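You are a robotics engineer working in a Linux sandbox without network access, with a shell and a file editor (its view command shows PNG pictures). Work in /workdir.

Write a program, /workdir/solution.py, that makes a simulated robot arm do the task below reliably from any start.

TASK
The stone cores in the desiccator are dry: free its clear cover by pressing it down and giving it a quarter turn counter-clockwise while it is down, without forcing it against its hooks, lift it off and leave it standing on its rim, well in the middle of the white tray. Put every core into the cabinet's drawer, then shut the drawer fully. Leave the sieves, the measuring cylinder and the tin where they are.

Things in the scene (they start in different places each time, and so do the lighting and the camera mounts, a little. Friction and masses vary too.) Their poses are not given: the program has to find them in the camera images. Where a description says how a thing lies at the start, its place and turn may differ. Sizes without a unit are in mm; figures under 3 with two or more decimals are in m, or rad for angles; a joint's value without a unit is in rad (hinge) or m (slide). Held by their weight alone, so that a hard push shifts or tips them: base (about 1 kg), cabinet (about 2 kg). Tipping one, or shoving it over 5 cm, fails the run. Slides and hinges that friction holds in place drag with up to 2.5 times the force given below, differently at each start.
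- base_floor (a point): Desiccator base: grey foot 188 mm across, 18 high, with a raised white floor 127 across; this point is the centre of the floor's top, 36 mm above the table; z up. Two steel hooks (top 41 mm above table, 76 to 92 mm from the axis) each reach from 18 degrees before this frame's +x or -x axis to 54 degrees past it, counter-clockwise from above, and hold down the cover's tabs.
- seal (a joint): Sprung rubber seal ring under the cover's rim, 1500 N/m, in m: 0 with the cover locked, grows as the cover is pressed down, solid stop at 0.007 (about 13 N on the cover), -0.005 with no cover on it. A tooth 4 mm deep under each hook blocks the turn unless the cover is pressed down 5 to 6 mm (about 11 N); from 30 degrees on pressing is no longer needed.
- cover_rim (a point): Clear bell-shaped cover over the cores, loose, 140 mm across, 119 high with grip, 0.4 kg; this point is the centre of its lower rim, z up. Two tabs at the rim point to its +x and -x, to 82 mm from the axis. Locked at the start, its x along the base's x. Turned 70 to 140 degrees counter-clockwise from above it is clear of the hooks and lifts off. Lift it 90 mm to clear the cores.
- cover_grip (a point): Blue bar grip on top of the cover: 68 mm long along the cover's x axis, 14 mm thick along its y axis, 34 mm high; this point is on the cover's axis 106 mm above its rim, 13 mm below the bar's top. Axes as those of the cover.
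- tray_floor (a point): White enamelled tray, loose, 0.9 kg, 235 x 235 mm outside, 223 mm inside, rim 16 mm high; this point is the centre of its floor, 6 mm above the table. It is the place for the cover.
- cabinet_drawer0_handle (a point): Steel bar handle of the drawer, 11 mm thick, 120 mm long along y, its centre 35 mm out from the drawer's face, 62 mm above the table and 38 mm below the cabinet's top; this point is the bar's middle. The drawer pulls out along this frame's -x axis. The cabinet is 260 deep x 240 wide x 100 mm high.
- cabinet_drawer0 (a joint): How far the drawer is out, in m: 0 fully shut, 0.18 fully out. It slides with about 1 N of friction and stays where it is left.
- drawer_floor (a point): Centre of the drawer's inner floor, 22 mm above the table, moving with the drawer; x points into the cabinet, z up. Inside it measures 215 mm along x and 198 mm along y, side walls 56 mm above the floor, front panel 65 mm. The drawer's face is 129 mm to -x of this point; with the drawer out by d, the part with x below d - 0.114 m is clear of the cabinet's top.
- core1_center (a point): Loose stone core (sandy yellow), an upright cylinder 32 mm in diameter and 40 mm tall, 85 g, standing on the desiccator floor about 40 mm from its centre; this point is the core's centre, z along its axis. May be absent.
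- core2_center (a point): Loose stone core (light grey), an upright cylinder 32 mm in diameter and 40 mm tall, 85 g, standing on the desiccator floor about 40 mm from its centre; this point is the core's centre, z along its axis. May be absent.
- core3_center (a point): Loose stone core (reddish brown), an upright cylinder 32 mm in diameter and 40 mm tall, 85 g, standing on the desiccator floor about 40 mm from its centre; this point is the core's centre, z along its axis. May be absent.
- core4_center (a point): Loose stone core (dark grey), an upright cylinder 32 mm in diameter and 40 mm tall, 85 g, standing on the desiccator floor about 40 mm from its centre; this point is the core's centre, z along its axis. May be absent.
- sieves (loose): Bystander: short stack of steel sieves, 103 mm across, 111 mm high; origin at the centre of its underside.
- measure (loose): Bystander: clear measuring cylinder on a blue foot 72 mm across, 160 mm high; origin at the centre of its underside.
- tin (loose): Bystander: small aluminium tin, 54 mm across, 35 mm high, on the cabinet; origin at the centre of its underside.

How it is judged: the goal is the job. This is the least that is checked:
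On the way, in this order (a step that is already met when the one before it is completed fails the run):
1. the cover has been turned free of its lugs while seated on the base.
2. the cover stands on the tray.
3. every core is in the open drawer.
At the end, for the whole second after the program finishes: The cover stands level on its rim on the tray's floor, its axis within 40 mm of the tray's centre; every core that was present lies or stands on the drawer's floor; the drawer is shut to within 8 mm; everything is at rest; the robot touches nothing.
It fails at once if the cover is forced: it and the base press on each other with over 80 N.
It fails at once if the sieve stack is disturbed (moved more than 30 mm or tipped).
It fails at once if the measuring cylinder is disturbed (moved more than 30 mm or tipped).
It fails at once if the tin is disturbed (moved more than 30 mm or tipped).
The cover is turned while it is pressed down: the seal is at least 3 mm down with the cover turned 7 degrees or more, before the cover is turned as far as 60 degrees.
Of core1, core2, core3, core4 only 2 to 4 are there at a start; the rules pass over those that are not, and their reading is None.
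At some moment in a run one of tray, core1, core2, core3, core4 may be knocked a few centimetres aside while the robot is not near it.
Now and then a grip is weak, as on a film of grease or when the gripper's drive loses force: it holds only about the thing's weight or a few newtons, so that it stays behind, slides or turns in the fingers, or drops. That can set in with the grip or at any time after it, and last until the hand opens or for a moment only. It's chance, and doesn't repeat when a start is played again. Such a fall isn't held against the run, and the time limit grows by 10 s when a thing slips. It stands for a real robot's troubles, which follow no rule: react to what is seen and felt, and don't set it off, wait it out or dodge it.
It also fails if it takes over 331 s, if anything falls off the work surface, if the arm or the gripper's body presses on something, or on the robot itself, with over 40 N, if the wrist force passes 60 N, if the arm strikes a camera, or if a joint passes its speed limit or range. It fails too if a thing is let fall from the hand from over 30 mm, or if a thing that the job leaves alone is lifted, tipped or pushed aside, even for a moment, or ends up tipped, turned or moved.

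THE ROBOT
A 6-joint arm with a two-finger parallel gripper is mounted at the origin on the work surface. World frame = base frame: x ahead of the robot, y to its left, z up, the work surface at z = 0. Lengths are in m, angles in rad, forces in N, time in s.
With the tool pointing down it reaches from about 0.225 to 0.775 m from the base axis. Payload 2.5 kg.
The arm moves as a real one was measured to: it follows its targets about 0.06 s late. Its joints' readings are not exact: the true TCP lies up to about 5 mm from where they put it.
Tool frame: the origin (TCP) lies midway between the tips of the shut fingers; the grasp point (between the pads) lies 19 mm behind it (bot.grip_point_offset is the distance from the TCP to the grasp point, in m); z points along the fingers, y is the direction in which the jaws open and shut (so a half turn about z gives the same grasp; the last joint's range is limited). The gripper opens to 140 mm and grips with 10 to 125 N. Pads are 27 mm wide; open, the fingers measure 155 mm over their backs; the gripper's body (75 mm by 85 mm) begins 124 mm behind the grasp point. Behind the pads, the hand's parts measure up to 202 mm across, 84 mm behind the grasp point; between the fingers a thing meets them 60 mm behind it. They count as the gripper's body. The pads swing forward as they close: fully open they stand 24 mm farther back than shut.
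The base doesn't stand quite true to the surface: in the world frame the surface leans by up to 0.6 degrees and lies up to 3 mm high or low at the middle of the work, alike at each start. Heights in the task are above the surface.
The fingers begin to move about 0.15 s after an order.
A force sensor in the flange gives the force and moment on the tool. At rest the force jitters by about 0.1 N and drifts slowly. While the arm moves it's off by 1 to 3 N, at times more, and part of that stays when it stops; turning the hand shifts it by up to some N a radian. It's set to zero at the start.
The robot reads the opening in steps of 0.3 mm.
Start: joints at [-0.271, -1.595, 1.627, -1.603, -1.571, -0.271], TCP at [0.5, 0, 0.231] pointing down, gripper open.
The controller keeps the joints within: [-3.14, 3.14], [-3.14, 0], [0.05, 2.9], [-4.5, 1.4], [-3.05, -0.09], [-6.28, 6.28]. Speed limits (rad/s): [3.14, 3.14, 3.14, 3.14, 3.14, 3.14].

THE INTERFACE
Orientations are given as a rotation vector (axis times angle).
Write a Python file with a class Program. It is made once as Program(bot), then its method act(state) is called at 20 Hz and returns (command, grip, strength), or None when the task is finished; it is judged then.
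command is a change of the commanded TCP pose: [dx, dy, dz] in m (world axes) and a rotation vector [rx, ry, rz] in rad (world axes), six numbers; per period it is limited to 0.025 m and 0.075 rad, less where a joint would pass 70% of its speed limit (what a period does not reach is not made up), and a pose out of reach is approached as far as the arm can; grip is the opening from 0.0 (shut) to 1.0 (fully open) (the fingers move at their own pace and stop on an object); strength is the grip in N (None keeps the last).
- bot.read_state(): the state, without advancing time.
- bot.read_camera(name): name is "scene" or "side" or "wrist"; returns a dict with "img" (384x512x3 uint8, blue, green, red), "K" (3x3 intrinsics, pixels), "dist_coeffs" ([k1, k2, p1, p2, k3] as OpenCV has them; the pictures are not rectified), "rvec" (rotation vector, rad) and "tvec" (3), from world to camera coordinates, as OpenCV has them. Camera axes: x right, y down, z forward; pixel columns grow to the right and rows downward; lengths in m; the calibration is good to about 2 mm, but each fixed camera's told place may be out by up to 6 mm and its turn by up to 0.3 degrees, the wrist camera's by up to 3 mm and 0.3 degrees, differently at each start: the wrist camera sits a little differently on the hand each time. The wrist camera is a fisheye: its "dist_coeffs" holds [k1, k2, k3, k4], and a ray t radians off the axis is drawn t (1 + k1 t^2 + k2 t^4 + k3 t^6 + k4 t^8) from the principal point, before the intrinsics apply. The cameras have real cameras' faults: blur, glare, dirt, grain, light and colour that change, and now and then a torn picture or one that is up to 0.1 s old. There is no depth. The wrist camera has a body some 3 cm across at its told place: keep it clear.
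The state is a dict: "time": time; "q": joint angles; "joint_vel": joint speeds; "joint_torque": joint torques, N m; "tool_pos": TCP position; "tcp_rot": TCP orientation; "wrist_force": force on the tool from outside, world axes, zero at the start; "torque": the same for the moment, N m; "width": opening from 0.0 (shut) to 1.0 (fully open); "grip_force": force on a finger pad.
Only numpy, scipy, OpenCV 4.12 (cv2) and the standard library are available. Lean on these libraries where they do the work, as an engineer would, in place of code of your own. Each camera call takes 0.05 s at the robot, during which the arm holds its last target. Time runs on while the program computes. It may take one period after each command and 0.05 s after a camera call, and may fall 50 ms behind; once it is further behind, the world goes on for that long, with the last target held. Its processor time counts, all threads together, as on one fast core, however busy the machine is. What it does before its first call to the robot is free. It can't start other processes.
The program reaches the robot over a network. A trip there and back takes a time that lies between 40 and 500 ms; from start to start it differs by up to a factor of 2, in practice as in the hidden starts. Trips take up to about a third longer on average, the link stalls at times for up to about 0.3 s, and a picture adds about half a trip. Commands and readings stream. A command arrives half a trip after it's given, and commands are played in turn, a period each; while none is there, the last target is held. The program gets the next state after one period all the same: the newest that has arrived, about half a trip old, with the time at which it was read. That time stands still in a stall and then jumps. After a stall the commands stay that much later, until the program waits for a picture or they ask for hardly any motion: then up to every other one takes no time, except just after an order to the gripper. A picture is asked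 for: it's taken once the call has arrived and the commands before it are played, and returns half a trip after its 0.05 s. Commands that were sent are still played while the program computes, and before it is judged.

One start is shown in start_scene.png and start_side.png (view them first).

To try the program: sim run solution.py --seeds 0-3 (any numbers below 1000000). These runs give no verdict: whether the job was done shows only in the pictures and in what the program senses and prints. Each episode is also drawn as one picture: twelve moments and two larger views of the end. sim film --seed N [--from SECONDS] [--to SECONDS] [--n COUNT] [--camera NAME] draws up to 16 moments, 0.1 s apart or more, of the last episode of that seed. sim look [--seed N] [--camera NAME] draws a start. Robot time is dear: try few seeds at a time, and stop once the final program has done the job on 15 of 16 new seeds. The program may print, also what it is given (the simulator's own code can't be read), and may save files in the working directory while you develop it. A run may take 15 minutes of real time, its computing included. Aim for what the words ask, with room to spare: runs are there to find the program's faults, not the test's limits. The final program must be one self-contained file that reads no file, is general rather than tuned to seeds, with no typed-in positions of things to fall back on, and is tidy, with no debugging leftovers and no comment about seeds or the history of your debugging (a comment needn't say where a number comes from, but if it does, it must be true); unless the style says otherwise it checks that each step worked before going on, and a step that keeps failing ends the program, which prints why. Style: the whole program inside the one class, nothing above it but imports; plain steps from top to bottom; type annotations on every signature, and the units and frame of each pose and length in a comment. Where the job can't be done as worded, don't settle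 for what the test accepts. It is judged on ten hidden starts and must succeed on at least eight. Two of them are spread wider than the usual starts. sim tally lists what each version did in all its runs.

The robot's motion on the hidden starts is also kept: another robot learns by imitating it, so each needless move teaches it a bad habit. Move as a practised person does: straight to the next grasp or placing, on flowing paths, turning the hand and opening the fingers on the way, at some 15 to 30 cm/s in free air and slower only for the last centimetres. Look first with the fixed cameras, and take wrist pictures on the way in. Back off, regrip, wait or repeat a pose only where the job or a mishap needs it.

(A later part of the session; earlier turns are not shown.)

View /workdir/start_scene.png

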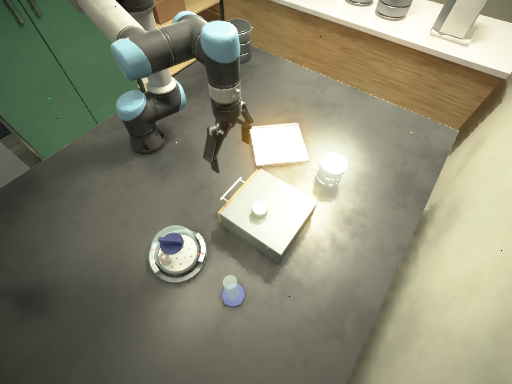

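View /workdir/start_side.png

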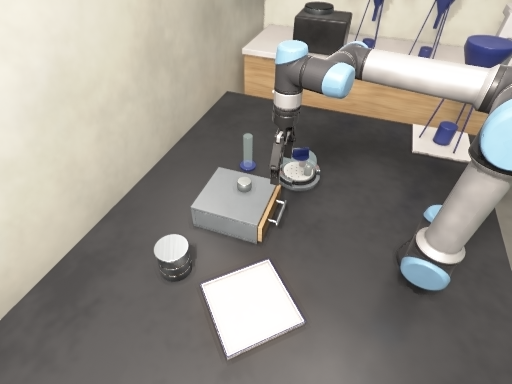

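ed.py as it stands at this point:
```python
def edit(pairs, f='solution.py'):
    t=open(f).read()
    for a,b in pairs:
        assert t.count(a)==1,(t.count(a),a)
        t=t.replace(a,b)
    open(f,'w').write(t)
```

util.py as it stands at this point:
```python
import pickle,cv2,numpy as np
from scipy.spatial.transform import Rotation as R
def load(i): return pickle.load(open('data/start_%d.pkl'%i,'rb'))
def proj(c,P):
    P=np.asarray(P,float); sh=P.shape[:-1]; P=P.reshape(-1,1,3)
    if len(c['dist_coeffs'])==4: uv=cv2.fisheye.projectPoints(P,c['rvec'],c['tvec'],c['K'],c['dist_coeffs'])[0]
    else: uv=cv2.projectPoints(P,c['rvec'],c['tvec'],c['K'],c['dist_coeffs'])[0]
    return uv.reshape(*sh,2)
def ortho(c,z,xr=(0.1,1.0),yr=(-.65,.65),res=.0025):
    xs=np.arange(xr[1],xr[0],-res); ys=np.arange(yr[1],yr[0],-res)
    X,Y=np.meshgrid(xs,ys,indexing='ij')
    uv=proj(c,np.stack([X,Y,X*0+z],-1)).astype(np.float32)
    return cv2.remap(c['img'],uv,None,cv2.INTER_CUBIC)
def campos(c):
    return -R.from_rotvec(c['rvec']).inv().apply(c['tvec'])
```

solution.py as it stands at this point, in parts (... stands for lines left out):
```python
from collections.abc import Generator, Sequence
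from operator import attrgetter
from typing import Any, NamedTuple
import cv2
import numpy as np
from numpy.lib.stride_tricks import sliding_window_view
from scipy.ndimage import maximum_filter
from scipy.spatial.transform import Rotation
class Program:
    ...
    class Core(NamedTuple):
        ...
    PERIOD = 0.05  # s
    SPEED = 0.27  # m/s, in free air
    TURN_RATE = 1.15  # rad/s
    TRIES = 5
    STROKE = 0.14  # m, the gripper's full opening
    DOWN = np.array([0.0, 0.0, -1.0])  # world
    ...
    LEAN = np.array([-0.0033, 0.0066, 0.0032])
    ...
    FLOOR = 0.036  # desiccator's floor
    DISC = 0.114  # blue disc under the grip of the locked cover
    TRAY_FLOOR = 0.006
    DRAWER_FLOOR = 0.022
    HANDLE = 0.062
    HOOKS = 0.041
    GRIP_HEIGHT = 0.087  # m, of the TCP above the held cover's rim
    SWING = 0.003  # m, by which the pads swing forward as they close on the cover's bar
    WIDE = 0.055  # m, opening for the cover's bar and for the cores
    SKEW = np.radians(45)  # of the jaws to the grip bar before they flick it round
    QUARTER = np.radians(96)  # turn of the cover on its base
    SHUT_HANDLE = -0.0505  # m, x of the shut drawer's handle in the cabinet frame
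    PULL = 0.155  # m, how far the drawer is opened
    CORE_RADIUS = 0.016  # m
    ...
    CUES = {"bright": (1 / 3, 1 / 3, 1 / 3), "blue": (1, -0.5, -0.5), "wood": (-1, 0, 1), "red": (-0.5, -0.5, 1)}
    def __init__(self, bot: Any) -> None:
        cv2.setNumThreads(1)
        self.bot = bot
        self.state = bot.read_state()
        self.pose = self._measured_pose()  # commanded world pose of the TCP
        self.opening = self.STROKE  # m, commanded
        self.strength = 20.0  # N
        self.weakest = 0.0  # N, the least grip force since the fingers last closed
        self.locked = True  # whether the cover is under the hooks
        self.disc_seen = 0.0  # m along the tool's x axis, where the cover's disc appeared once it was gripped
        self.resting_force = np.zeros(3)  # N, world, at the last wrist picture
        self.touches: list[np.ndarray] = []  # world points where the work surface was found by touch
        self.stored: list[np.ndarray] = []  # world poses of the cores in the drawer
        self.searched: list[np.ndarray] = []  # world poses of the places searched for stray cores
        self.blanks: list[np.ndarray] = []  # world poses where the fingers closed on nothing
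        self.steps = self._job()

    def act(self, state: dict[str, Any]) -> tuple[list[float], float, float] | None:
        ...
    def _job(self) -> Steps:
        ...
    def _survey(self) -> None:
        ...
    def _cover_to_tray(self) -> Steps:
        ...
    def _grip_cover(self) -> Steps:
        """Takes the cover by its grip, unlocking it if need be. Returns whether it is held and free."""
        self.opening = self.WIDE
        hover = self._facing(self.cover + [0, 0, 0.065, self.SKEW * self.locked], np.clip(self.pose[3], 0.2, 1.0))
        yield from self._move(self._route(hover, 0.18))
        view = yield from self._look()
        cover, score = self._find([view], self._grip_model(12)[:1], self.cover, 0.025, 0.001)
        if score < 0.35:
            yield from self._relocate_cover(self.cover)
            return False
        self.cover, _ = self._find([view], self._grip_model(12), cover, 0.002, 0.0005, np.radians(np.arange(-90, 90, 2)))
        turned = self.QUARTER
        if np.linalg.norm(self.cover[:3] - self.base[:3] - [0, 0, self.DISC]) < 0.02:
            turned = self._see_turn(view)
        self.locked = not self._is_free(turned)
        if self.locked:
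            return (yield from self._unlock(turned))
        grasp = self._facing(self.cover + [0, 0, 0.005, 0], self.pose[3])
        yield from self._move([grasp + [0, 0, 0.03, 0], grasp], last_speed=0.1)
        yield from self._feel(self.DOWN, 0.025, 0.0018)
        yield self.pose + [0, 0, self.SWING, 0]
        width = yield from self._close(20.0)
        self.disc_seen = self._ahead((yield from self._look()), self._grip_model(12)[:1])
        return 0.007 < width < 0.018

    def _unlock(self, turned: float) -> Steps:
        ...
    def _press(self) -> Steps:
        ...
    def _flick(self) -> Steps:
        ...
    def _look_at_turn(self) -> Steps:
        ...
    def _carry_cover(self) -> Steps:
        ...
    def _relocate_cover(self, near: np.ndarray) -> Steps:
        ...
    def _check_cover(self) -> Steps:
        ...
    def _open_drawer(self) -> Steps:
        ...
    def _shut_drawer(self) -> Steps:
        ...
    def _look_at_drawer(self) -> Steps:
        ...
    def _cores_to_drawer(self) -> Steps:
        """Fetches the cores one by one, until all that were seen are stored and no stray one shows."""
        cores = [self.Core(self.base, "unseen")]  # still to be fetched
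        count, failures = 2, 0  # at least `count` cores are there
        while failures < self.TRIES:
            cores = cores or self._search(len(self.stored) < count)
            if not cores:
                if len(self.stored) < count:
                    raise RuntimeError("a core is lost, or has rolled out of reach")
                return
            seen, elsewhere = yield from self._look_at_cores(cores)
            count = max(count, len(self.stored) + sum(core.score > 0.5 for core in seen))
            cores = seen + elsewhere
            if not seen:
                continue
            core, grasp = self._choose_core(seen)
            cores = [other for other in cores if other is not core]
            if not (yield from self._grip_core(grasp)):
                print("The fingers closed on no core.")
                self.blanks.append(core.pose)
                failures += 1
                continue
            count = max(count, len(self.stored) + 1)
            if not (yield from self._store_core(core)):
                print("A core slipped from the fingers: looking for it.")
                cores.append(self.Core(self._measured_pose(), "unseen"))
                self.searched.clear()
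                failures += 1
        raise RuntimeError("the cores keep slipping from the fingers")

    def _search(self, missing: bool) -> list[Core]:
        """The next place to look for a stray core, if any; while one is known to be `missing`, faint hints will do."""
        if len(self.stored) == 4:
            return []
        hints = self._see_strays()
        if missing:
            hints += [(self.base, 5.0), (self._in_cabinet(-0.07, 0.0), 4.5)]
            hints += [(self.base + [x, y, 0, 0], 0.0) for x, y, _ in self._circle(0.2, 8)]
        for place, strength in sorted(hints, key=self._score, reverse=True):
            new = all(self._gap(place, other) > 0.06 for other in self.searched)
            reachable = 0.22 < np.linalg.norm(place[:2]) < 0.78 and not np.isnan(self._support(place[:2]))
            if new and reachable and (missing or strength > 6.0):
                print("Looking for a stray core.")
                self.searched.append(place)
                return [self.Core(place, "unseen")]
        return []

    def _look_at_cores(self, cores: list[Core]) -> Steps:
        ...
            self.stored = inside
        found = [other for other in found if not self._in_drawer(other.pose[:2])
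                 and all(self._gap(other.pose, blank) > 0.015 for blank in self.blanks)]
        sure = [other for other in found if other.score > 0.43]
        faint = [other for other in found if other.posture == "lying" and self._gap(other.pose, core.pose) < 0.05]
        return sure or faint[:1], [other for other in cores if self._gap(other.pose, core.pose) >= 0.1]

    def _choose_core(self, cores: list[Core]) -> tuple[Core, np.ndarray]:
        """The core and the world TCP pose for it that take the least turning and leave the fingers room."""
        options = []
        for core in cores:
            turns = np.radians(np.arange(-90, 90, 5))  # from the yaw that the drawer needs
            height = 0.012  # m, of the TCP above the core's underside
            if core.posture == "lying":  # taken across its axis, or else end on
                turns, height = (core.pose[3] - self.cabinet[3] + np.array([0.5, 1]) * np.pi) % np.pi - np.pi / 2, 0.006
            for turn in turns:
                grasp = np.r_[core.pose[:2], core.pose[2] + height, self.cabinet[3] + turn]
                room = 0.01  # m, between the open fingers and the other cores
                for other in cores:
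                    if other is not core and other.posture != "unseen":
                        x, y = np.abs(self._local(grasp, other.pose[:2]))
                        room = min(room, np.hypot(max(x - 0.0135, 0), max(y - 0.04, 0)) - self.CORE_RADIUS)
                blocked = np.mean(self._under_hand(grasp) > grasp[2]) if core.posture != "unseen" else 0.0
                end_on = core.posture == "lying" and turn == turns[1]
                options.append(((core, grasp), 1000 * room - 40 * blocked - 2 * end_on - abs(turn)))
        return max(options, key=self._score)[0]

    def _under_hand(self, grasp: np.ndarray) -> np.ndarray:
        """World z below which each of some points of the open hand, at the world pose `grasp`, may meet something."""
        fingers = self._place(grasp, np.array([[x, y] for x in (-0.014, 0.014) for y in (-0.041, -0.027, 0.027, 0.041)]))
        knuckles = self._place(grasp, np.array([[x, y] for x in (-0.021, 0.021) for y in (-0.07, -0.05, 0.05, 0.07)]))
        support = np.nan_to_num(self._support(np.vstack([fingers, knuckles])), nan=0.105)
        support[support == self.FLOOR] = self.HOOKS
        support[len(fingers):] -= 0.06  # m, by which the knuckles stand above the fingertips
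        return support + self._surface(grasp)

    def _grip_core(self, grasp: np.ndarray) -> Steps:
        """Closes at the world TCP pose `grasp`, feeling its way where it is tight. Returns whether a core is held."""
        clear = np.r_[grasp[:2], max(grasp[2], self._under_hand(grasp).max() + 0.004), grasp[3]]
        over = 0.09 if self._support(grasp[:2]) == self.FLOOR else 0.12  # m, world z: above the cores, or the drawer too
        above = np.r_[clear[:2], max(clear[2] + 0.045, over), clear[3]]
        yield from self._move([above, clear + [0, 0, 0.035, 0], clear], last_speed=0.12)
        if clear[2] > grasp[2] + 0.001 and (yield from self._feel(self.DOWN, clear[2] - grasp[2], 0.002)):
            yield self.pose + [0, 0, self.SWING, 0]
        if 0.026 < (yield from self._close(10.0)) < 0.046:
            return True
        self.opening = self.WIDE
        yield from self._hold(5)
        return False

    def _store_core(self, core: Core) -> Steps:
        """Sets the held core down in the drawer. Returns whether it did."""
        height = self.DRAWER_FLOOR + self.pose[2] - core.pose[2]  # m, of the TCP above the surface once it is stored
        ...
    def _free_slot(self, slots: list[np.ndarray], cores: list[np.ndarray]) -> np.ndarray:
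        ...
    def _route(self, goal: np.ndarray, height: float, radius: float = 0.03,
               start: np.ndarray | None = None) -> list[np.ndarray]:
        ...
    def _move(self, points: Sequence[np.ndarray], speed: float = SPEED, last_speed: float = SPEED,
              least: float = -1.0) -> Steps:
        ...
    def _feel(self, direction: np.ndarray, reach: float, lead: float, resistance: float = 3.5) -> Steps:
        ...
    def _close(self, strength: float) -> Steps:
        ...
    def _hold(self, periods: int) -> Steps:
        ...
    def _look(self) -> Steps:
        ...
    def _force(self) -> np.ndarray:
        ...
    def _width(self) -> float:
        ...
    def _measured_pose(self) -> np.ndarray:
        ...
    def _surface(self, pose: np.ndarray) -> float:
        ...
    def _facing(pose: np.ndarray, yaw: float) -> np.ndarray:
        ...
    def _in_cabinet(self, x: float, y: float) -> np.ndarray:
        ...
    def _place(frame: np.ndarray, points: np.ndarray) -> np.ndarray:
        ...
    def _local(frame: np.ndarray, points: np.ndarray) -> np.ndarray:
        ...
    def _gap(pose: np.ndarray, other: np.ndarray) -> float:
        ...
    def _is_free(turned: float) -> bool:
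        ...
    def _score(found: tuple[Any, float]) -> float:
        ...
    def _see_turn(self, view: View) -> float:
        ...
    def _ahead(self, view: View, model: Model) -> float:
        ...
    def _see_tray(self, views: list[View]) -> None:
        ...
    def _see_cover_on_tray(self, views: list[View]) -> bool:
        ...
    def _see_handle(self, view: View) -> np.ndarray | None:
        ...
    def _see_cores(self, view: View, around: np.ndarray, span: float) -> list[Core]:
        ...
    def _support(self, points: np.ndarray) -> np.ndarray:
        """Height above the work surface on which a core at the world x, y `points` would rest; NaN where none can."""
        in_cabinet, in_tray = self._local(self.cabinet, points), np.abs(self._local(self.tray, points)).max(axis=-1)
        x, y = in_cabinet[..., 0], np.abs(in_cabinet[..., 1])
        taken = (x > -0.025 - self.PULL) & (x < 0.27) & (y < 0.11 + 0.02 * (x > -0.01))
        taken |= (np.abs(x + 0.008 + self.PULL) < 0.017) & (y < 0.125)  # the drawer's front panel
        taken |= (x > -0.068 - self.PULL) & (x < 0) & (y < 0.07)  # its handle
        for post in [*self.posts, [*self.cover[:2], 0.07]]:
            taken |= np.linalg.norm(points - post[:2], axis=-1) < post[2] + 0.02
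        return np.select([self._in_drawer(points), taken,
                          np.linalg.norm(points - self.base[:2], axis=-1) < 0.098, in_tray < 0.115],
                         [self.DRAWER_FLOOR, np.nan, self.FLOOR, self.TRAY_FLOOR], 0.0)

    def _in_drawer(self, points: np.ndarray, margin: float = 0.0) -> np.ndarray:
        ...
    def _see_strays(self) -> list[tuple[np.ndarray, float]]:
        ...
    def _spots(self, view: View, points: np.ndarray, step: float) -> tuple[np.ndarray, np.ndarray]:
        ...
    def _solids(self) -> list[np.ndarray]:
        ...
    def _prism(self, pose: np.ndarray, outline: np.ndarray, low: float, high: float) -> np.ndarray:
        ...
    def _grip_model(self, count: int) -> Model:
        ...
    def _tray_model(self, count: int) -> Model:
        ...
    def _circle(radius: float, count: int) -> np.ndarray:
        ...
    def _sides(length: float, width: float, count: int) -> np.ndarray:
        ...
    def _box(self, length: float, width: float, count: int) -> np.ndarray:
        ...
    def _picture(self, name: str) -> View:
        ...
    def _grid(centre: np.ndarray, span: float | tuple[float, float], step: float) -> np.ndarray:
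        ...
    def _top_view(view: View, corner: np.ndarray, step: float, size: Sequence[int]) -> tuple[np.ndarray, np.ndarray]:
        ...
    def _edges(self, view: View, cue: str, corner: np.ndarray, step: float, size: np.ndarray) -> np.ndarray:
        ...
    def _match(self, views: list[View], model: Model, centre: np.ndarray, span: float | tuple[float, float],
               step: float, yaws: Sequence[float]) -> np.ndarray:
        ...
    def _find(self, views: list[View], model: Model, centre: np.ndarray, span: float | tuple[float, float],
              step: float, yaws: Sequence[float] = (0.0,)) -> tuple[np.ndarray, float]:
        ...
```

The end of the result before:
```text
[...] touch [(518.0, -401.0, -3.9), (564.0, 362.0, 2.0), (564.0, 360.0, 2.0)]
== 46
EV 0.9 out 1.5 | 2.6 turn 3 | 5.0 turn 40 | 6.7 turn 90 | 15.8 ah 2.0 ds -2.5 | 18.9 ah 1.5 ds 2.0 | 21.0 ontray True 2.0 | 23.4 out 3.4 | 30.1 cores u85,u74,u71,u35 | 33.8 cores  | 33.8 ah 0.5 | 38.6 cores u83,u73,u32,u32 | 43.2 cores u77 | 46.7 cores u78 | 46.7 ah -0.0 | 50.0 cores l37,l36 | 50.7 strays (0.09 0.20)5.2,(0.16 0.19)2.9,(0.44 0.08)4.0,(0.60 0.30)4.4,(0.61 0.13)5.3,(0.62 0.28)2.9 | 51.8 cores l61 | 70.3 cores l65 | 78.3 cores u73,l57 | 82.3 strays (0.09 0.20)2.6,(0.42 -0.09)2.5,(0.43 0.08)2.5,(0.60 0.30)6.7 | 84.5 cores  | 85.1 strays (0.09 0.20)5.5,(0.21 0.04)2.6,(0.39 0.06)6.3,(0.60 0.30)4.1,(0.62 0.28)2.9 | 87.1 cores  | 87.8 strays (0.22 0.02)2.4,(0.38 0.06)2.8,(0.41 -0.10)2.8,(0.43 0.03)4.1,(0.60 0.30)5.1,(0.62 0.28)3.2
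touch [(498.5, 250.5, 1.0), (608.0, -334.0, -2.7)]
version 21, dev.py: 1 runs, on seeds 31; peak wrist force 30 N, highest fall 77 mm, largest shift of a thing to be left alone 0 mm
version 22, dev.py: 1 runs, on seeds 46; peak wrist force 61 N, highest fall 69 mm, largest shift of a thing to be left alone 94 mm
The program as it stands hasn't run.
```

```bash
cd /workdir && python3 rep.py 46 t | cut -c1-150 | awk '$1>38 || $1<16' | tail -n +4
```

View /workdir/pics/z.png

```text
 0.00  28 cover_to_tray/grip_cover/move                              [498.  253.5 179.2]   51 Fz -1.1..3.0 lat 1.1 w 55.1
 2.26   2 cover_to_tray/grip_cover/look/hold                         [498.  253.5 179.2]   51 Fz -0.1..1.1 lat 1.1 w 55.1
 2.36  16 cover_to_tray/grip_cover/unlock/move                       [498.5 250.5 115.2]   54 Fz -0.5..1.8 lat 0.6 w 55.1
 3.45  14 cover_to_tray/grip_cover/unlock/press                      [498.5 250.5 107. ]   54 Fz -0.5..8.4 lat 2.7 w 55.1
 4.15   9 cover_to_tray/grip_cover/unlock/flick                      [498.5 250.5 109. ]   76 Fz 8.7..10.9 lat 9.3 w 39.7
 4.60   2 cover_to_tray/grip_cover/unlock/look_at_turn/look/hold     [498.5 250.5 109. ]   76 Fz 10.7..11.2 lat 3.3 w 14.0
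 4.70   1 cover_to_tray/grip_cover/unlock                            [498.5 250.5 113.7]   76 Fz 11.0..11.0 lat 0.6 w 12.1
 5.04  25 cover_to_tray/grip_cover/unlock/move                       [496.8 249.6 113.7]  132 Fz 1.9..10.3 lat 4.0 w 12.1
 6.29   2 cover_to_tray/grip_cover/unlock/look_at_turn/look/hold     [496.8 249.6 113.7]  132 Fz 3.5..4.5 lat 4.1 w 12.1
 6.39  38 cover_to_tray/carry_cover/move                             [483.7 -75.5 180.2]  111 Fz -6.4..3.5 lat 4.1 w 0.0
 8.59   3 cover_to_tray/carry_cover/relocate_cover/hold              [483.7 -75.5 180.2]  111 Fz -0.7..1.2 lat 1.1 w 0.0
 8.73  10 cover_to_tray/carry_cover/relocate_cover/move              [483.7 -75.5 200. ]  111 Fz -0.5..1.6 lat 1.1 w 55.1
 9.24   2 cover_to_tray/carry_cover/relocate_cover/look/hold         [483.7 -75.5 200. ]  111 Fz 0.2..0.5 lat 0.1 w 55.1
 9.33  52 cover_to_tray/grip_cover/move                              [425.7  54.2 146. ]  -30 Fz -1.2..2.0 lat 0.3 w 55.1
12.80   2 cover_to_tray/grip_cover/look/hold                         [425.7  54.2 146. ]  -30 Fz -0.2..0.2 lat 0.2 w 55.1
12.89  17 cover_to_tray/grip_cover/move                              [429.7  51.2  86. ]  -30 Fz -0.7..1.8 lat 0.2 w 55.1
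14.04  16 cover_to_tray/grip_cover/feel                              [429.7  51.2  82.8]  -30 Fz 0.4..13.1 lat 7.6 w 55.1
14.84   1 cover_to_tray/grip_cover                                   [429.7  51.2  85.8]  -30 Fz 14.7..14.7 lat 7.8 w 55.1
14.89   4 cover_to_tray/grip_cover/close/hold                        [429.7  51.2  85.8]  -30 Fz -1.0..28.7 lat 14.5 w 55.1
15.09   7 cover_to_tray/grip_cover/close                             [429.7  51.2  85.8]  -30 Fz -0.2..5.0 lat 4.9 w 14.0
15.44   2 cover_to_tray/grip_cover/look/hold                         [429.7  51.2  85.8]  -30 Fz 1.8..2.2 lat 0.7 w 13.4
15.54  53 cover_to_tray/carry_cover/move                             [ 614. -330.  153.]   94 Fz -6.5..2.1 lat 5.2 w 13.4
38.23   2 cores_to_drawer/look_at_cores/look/hold                    [411.8 270.5 130. ]    8 Fz -0.6..2.0 lat 0.9 w 55.1
38.33  22 cores_to_drawer/grip_core/move                             [501.3 283.9  49.1]   14 Fz -0.9..3.1 lat 1.0 w 55.1
39.80   4 cores_to_drawer/grip_core/close/hold                       [501.3 283.9  49.1]   14 Fz -0.1..1.1 lat 0.2 w 55.1
40.01   5 cores_to_drawer/grip_core/close                            [501.3 283.9  49.1]   14 Fz 0.5..0.9 lat 0.1 w 41.1
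40.25  28 cores_to_drawer/store_core/move                            [531.2  67.2 135. ]    4 Fz -2.5..2.6 lat 1.1 w 0.0
41.65  24 cores_to_drawer/look_at_cores/move                         [417.7 242.1 130. ]    4 Fz -1.3..2.2 lat 1.1 w 55.1
42.84   2 cores_to_drawer/look_at_cores/look/hold                    [417.7 242.1 130. ]    4 Fz 1.3..1.6 lat 0.9 w 55.1
42.95  20 cores_to_drawer/grip_core/move                             [466.3 245.1  48.9]    4 Fz -1.0..2.8 lat 0.8 w 55.1
44.33   4 cores_to_drawer/grip_core/close/hold                       [466.3 245.1  48.9]    4 Fz 0.2..1.0 lat 0.2 w 55.1
44.53   5 cores_to_drawer/grip_core/close                            [466.3 245.1  48.9]    4 Fz 0.3..0.7 lat 0.1 w 36.7
44.78  29 cores_to_drawer/store_core/move                            [532.6  57.4 135. ]    4 Fz -4.2..1.7 lat 3.4 w 31.2
46.23   2 cores_to_drawer/store_core/look/hold                       [532.6  57.4 135. ]    4 Fz -0.5..-0.3 lat 0.9 w 31.2
46.33  26 cores_to_drawer/store_core                                 [554.6 -56.5  34.6]    4 Fz -2.0..1.6 lat 1.2 w 31.2
48.01   3 cores_to_drawer/store_core/hold                            [554.6 -56.5  34.6]    4 Fz -1.5..-0.7 lat 0.1 w 31.2
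48.15  29 cores_to_drawer/look_at_cores/move                         [437.4  91.4 150. ]    4 Fz -1.6..2.5 lat 0.8 w 55.1
49.60   2 cores_to_drawer/look_at_cores/look/hold                    [437.4  91.4 150. ]    4 Fz 0.4..0.8 lat 0.7 w 55.1
49.69  15 cores_to_drawer/look_at_cores/move                         [520.2 126.5 150. ]    4 Fz -0.2..1.7 lat 1.0 w 55.1
51.44   2 cores_to_drawer/look_at_cores/look/hold                    [520.2 126.5 150. ]    4 Fz 0.2..0.5 lat 1.0 w 55.1
51.54  20 cores_to_drawer/grip_core/move                             [583.8 102.  109.1]    0 Fz -0.8..1.8 lat 1.1 w 55.1
52.93 299 cores_to_drawer/grip_core/feel                             [583.8 102.   20.6]    0 Fz -0.9..7.5 lat 3.2 w 55.1
67.89   1 cores_to_drawer/grip_core                                  [583.8 102.   23.6]    0 Fz 10.4..10.4 lat 3.3 w 55.1
67.93   4 cores_to_drawer/grip_core/close/hold                       [583.8 102.   23.6]    0 Fz 11.3..18.2 lat 3.4 w 55.1
68.14   6 cores_to_drawer/grip_core/close                            [583.8 102.   23.6]    0 Fz -1.0..5.5 lat 11.3 w 39.2
68.44  15 cores_to_drawer/store_core/move                            [569.6  89.7 131.5]    1 Fz -19.9..8.0 lat 29.3 w 5.8
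69.19  14 cores_to_drawer/look_at_cores/move                         [491.5  95.6 150. ]    4 Fz -15.7..0.6 lat 5.1 w 55.1
69.89   2 cores_to_drawer/look_at_cores/look/hold                    [491.5  95.6 150. ]    4 Fz -0.8..0.0 lat 0.9 w 55.1
69.98  26 cores_to_drawer/grip_core/move                             [585.1 162.3  45.6]    0 Fz -1.3..1.4 lat 1.0 w 55.1
71.69  87 cores_to_drawer/grip_core/feel                             [585.1 162.3  16.8]    0 Fz -1.1..8.1 lat 4.2 w 55.1
76.04   1 cores_to_drawer/grip_core                                  [585.1 162.3  19.8]    0 Fz 12.0..12.0 lat 6.4 w 55.1
76.10   4 cores_to_drawer/grip_core/close/hold                       [585.1 162.3  19.8]    0 Fz 2.8..21.1 lat 12.7 w 55.1
76.30   5 cores_to_drawer/grip_core/close                            [585.1 162.3  19.8]    0 Fz 0.1..1.1 lat 0.1 w 36.7
76.55  25 cores_to_drawer/store_core/move                            [532.6  57.4 135. ]    4 Fz -3.5..2.4 lat 3.2 w 30.1
77.80   2 cores_to_drawer/store_core/look/hold                       [532.6  57.4 135. ]    4 Fz -2.0..-0.3 lat 0.4 w 30.1
77.90  22 cores_to_drawer/store_core                                 [598.2  16.3  53. ]    4 Fz -3.4..1.5 lat 1.2 w 30.1
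79.40  43 cores_to_drawer/store_core/feel                            [598.2  16.3  40.7]    4 Fz -1.9..5.4 lat 2.5 w 30.1
81.57   3 cores_to_drawer/store_core/hold                            [598.2  16.3  40.7]    4 Fz 8.6..13.3 lat 3.8 w 30.1
81.72  36 cores_to_drawer/look_at_cores/move                         [508.2 298.5 150. ]    4 Fz -1.7..14.0 lat 3.3 w 55.1
84.10   2 cores_to_drawer/look_at_cores/look/hold                    [508.2 298.5 150. ]    4 Fz -0.2..0.4 lat 1.0 w 55.1
84.19  32 cores_to_drawer/look_at_cores/move                         [296.2  58.5 150. ]    4 Fz -1.9..2.1 lat 1.0 w 55.1
86.72   2 cores_to_drawer/look_at_cores/look/hold                    [296.2  58.5 150. ]    4 Fz 0.6..1.6 lat 1.0 w 55.1
86.83  46 shut_drawer/move                                           [572.4 -20.3  50.6]    4 Fz -1.8..45.1 lat 17.3 w 55.1
```

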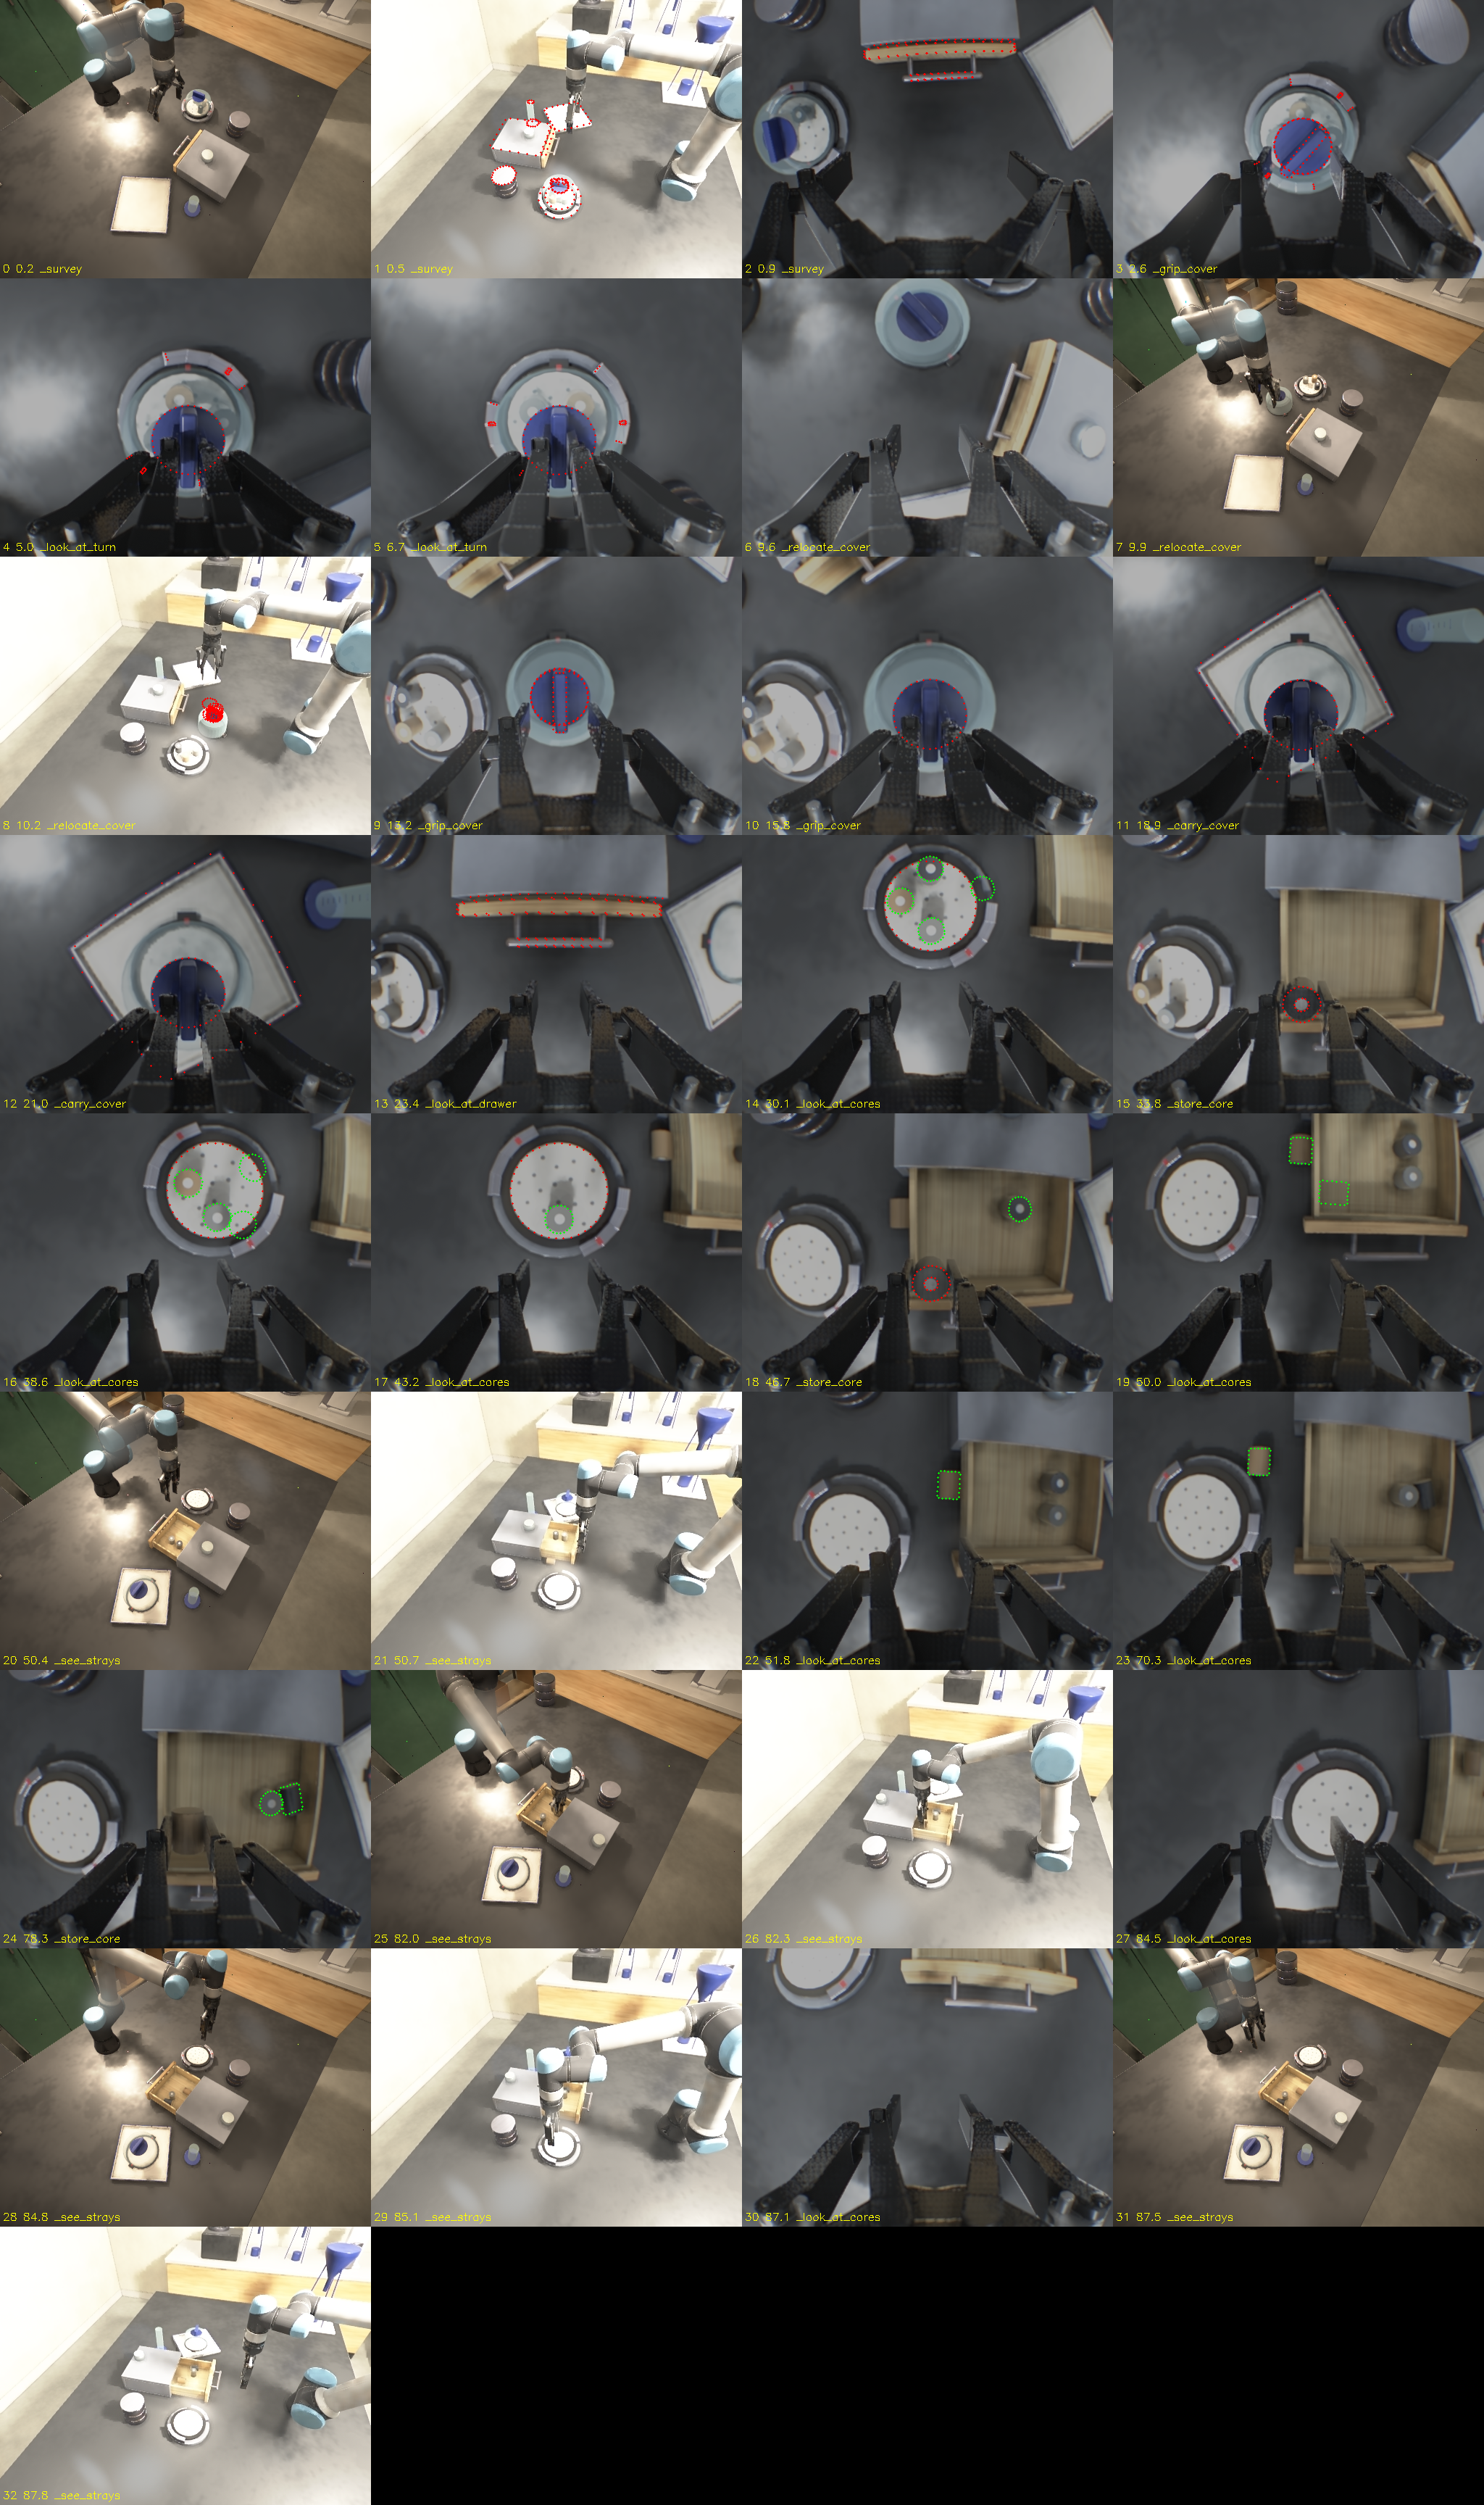

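```bash
cd /workdir && python3 - <<'P'
s=open('solution.py').read()
i=s.index('    def _choose_core('); j=s.index('        above = np.r_[clear[:2]')
s=s[:i]+'''    def _choose_core(self, cores: list[Core]) -> tuple[Core, np.ndarray]:
        """The core and the world TCP pose for it that take the least turning and leave the hand room."""
        # Each grasp is turned from the yaw that the drawer needs, and shifted (m) along the tool's x axis.
        turns, shifts = np.reshape(np.meshgrid(np.radians(np.arange(-90, 90, 5)), [0.0, -0.009, 0.009]), (2, -1))
        yaws = self.cabinet[3] + turns
        ahead, aside = np.c_[np.cos(yaws), np.sin(yaws)], np.c_[-np.sin(yaws), np.cos(yaws)]  # the tool's x and y axes
        options = []
        for core in cores:
            height = 0.006 if core.posture == "lying" else 0.012  # m, of the TCP above the core's underside
            grasps = np.c_[core.pose[:2] + shifts[:, None] * ahead, np.full(len(yaws), core.pose[2] + height), yaws]
            costs = np.abs(turns) + 500 * np.abs(shifts)
            if core.posture == "lying":  # it is taken across its axis, or else end on
                askew = np.abs((yaws - core.pose[3] + np.pi / 4) % (np.pi / 2) - np.pi / 4)
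                costs += 20 * askew + 2 * np.abs(np.sin(yaws - core.pose[3]))
            if core.posture != "unseen":
                costs += 600 * np.maximum(self._clear_height(grasps) - grasps[:, 2], 0)
            for other in cores:
                if other is not core and other.posture != "unseen":
                    x, y = (np.abs(np.sum((other.pose[:2] - grasps[:, :2]) * axis, axis=1)) for axis in (ahead, aside))
                    room = np.hypot(np.maximum(x - 0.0135, 0), np.maximum(y - 0.04, 0)) - self.CORE_RADIUS  # m, to a finger
                    costs += 1000 * np.maximum(0.01 - room, 0)
            options.append(((core, grasps[costs.argmin()]), -costs.min()))
        return max(options, key=self._score)[0]

    def _clear_height(self, grasps: np.ndarray) -> np.ndarray:
        """World z down to which the TCP can go at each of the world poses `grasps` before the open hand may touch."""
        # Points of the fingertips and of the knuckles: tool x, tool y and height above the TCP, m.
        hand = np.array([[x, side * y, 0.0] for x in (-0.014, 0.014) for y in (0.027, 0.041) for side in (-1, 1)]
                        + [[x, side * y, 0.06] for x in (-0.021, 0.021) for y in (0.025, 0.05, 0.07) for side in (-1, 1)])
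        support = self._support(np.array([self._place(grasp, hand[:, :2]) for grasp in grasps]))
        tops = np.select([np.isnan(support) | (support == self.DRAWER_FLOOR), support == self.FLOOR, support > 0],
                         [0.105, self.HOOKS, 0.016], 0.0)  # m above the surface: tall things, desiccator, tray
        return (tops - hand[:, 2]).max(axis=1) + self._surface(grasps[0]) + 0.004

    def _grip_core(self, grasp: np.ndarray) -> Steps:
        """Closes at the world TCP pose `grasp`, feeling its way where it is tight. Returns whether a core is held."""
        clear = np.r_[grasp[:2], max(grasp[2], self._clear_height(grasp[None])[0]), grasp[3]]
        if clear[2] > 0.09:  # a finger would come down on or in the drawer, or on a bystander
            return False
        over = 0.09 if self._support(grasp[:2]) == self.FLOOR else 0.12  # m, world z: above the cores, or the drawer too
'''+s[j:]
open('solution.py','w').write(s)
from ed import edit
edit([
("< post[2] + 0.02\n","< post[2] + 0.01\n"),
("strength > 6.0","strength > 7.0"),
('print("The fingers closed on no core.")','print("No core could be gripped there.")'),
("# world poses where the fingers closed on nothing","# world poses where no core could be gripped"),
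('''        hover = self._facing(self.cover + [0, 0, 0.065, self.SKEW * self.locked], np.clip(self.pose[3], 0.2, 1.0))
''','''        yaw = np.clip(self.pose[3], 0.2, 1.0 if self.locked else 2.0)  # leaves the wrist room for the turn
        hover = self._facing(self.cover + [0, 0, 0.065, self.SKEW * self.locked], yaw)
'''),
])
P
python3 -m pyflakes solution.py; awk 'length>125{print FNR": "$0}' solution.py
cat > t9.py <<'P'
from util import *; import time
from solution import Program
np.set_printoptions(precision=3,suppress=True)
class B:
    def read_state(s): return dict(tool_pos=np.zeros(3),tcp_rot=[np.pi,0,0])
    def read_camera(s,n): return s.q.pop(0)
d=pickle.load(open('data/r46.pkl','rb')); b=B(); P=Program(b); b.q=[p[2] for p in d['pics'][:3]]; P.pose=d['pics'][0][3]; P._survey()
P.cover=P.tray.copy()
for k in (14,16,22,23):
    p=d['pics'][k]; b.q=[p[2]]; P.pose=p[3]; cs=[c for c in P._see_cores(P._picture(''),p[3]+[.08,0,0,0],.125) if c.score>.43 and not P._in_drawer(c.pose[:2])]
    t=time.process_time(); c,g=P._choose_core(cs); t=time.process_time()-t
    print(k,len(cs),c.posture,P._local(P.cabinet,c.pose[:2]),'axis %.0f'%np.degrees(c.pose[3]),P._local(P.cabinet,g[:2]),'%.0f'%np.degrees(g[3]),g[2],P._clear_height(g[None]),'%.0f ms'%(t*1e3))
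# cores touching the drawer's wall at all places and turns
for post,ang,y in (('upright',0,.124),('lying',0,.124),('lying',90,.128),('lying',45,.134),('lying',20,.13)):
    out=[]
    for x in np.arange(-.13,-.02,.015):
        c=P.Core(P._in_cabinet(x,y)+[0,0,0,np.radians(ang)],post,1); _,g=P._choose_core([c]); out.append('%.0f°/%.0f'%(np.degrees(g[3]-P.cabinet[3]),1e3*P._clear_height(g[None])[0]))
    print(post,ang,out)
P
python3 t9.py
```

```text
14 3 upright [-0.081  0.271] axis 170 [-0.081  0.271] 4 0.04803699349368644 [0.045] 3 ms
16 2 upright [-0.121  0.309] axis 0 [-0.121  0.309] 8 0.04828132413944687 [0.045] 2 ms
22 1 lying [-0.051  0.119] axis 0 [-0.05   0.128] 88 0.005497675224951203 [0.048] 1 ms
23 1 lying [-0.045  0.183] axis 0 [-0.036  0.182] -1 0.005184884284249489 [0.004] 1 ms
upright 0 ['0°/108', '80°/48', '-80°/48', '-80°/48', '-80°/48', '-80°/48', '0°/108', '0°/108']
lying 0 ['0°/108', '80°/48', '-90°/48', '-90°/48', '-90°/48', '-90°/48', '0°/108', '0°/108']
lying 90 ['85°/48', '85°/48', '-90°/48', '-90°/48', '-90°/48', '-90°/48', '-80°/48', '-75°/48']
lying 45 ['80°/3', '80°/3', '80°/3', '80°/3', '-80°/3', '-80°/3', '-80°/3', '-65°/48']
lying 20 ['85°/48', '85°/48', '-70°/48', '-70°/48', '-70°/48', '-70°/48', '-70°/48', '-70°/48']
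```

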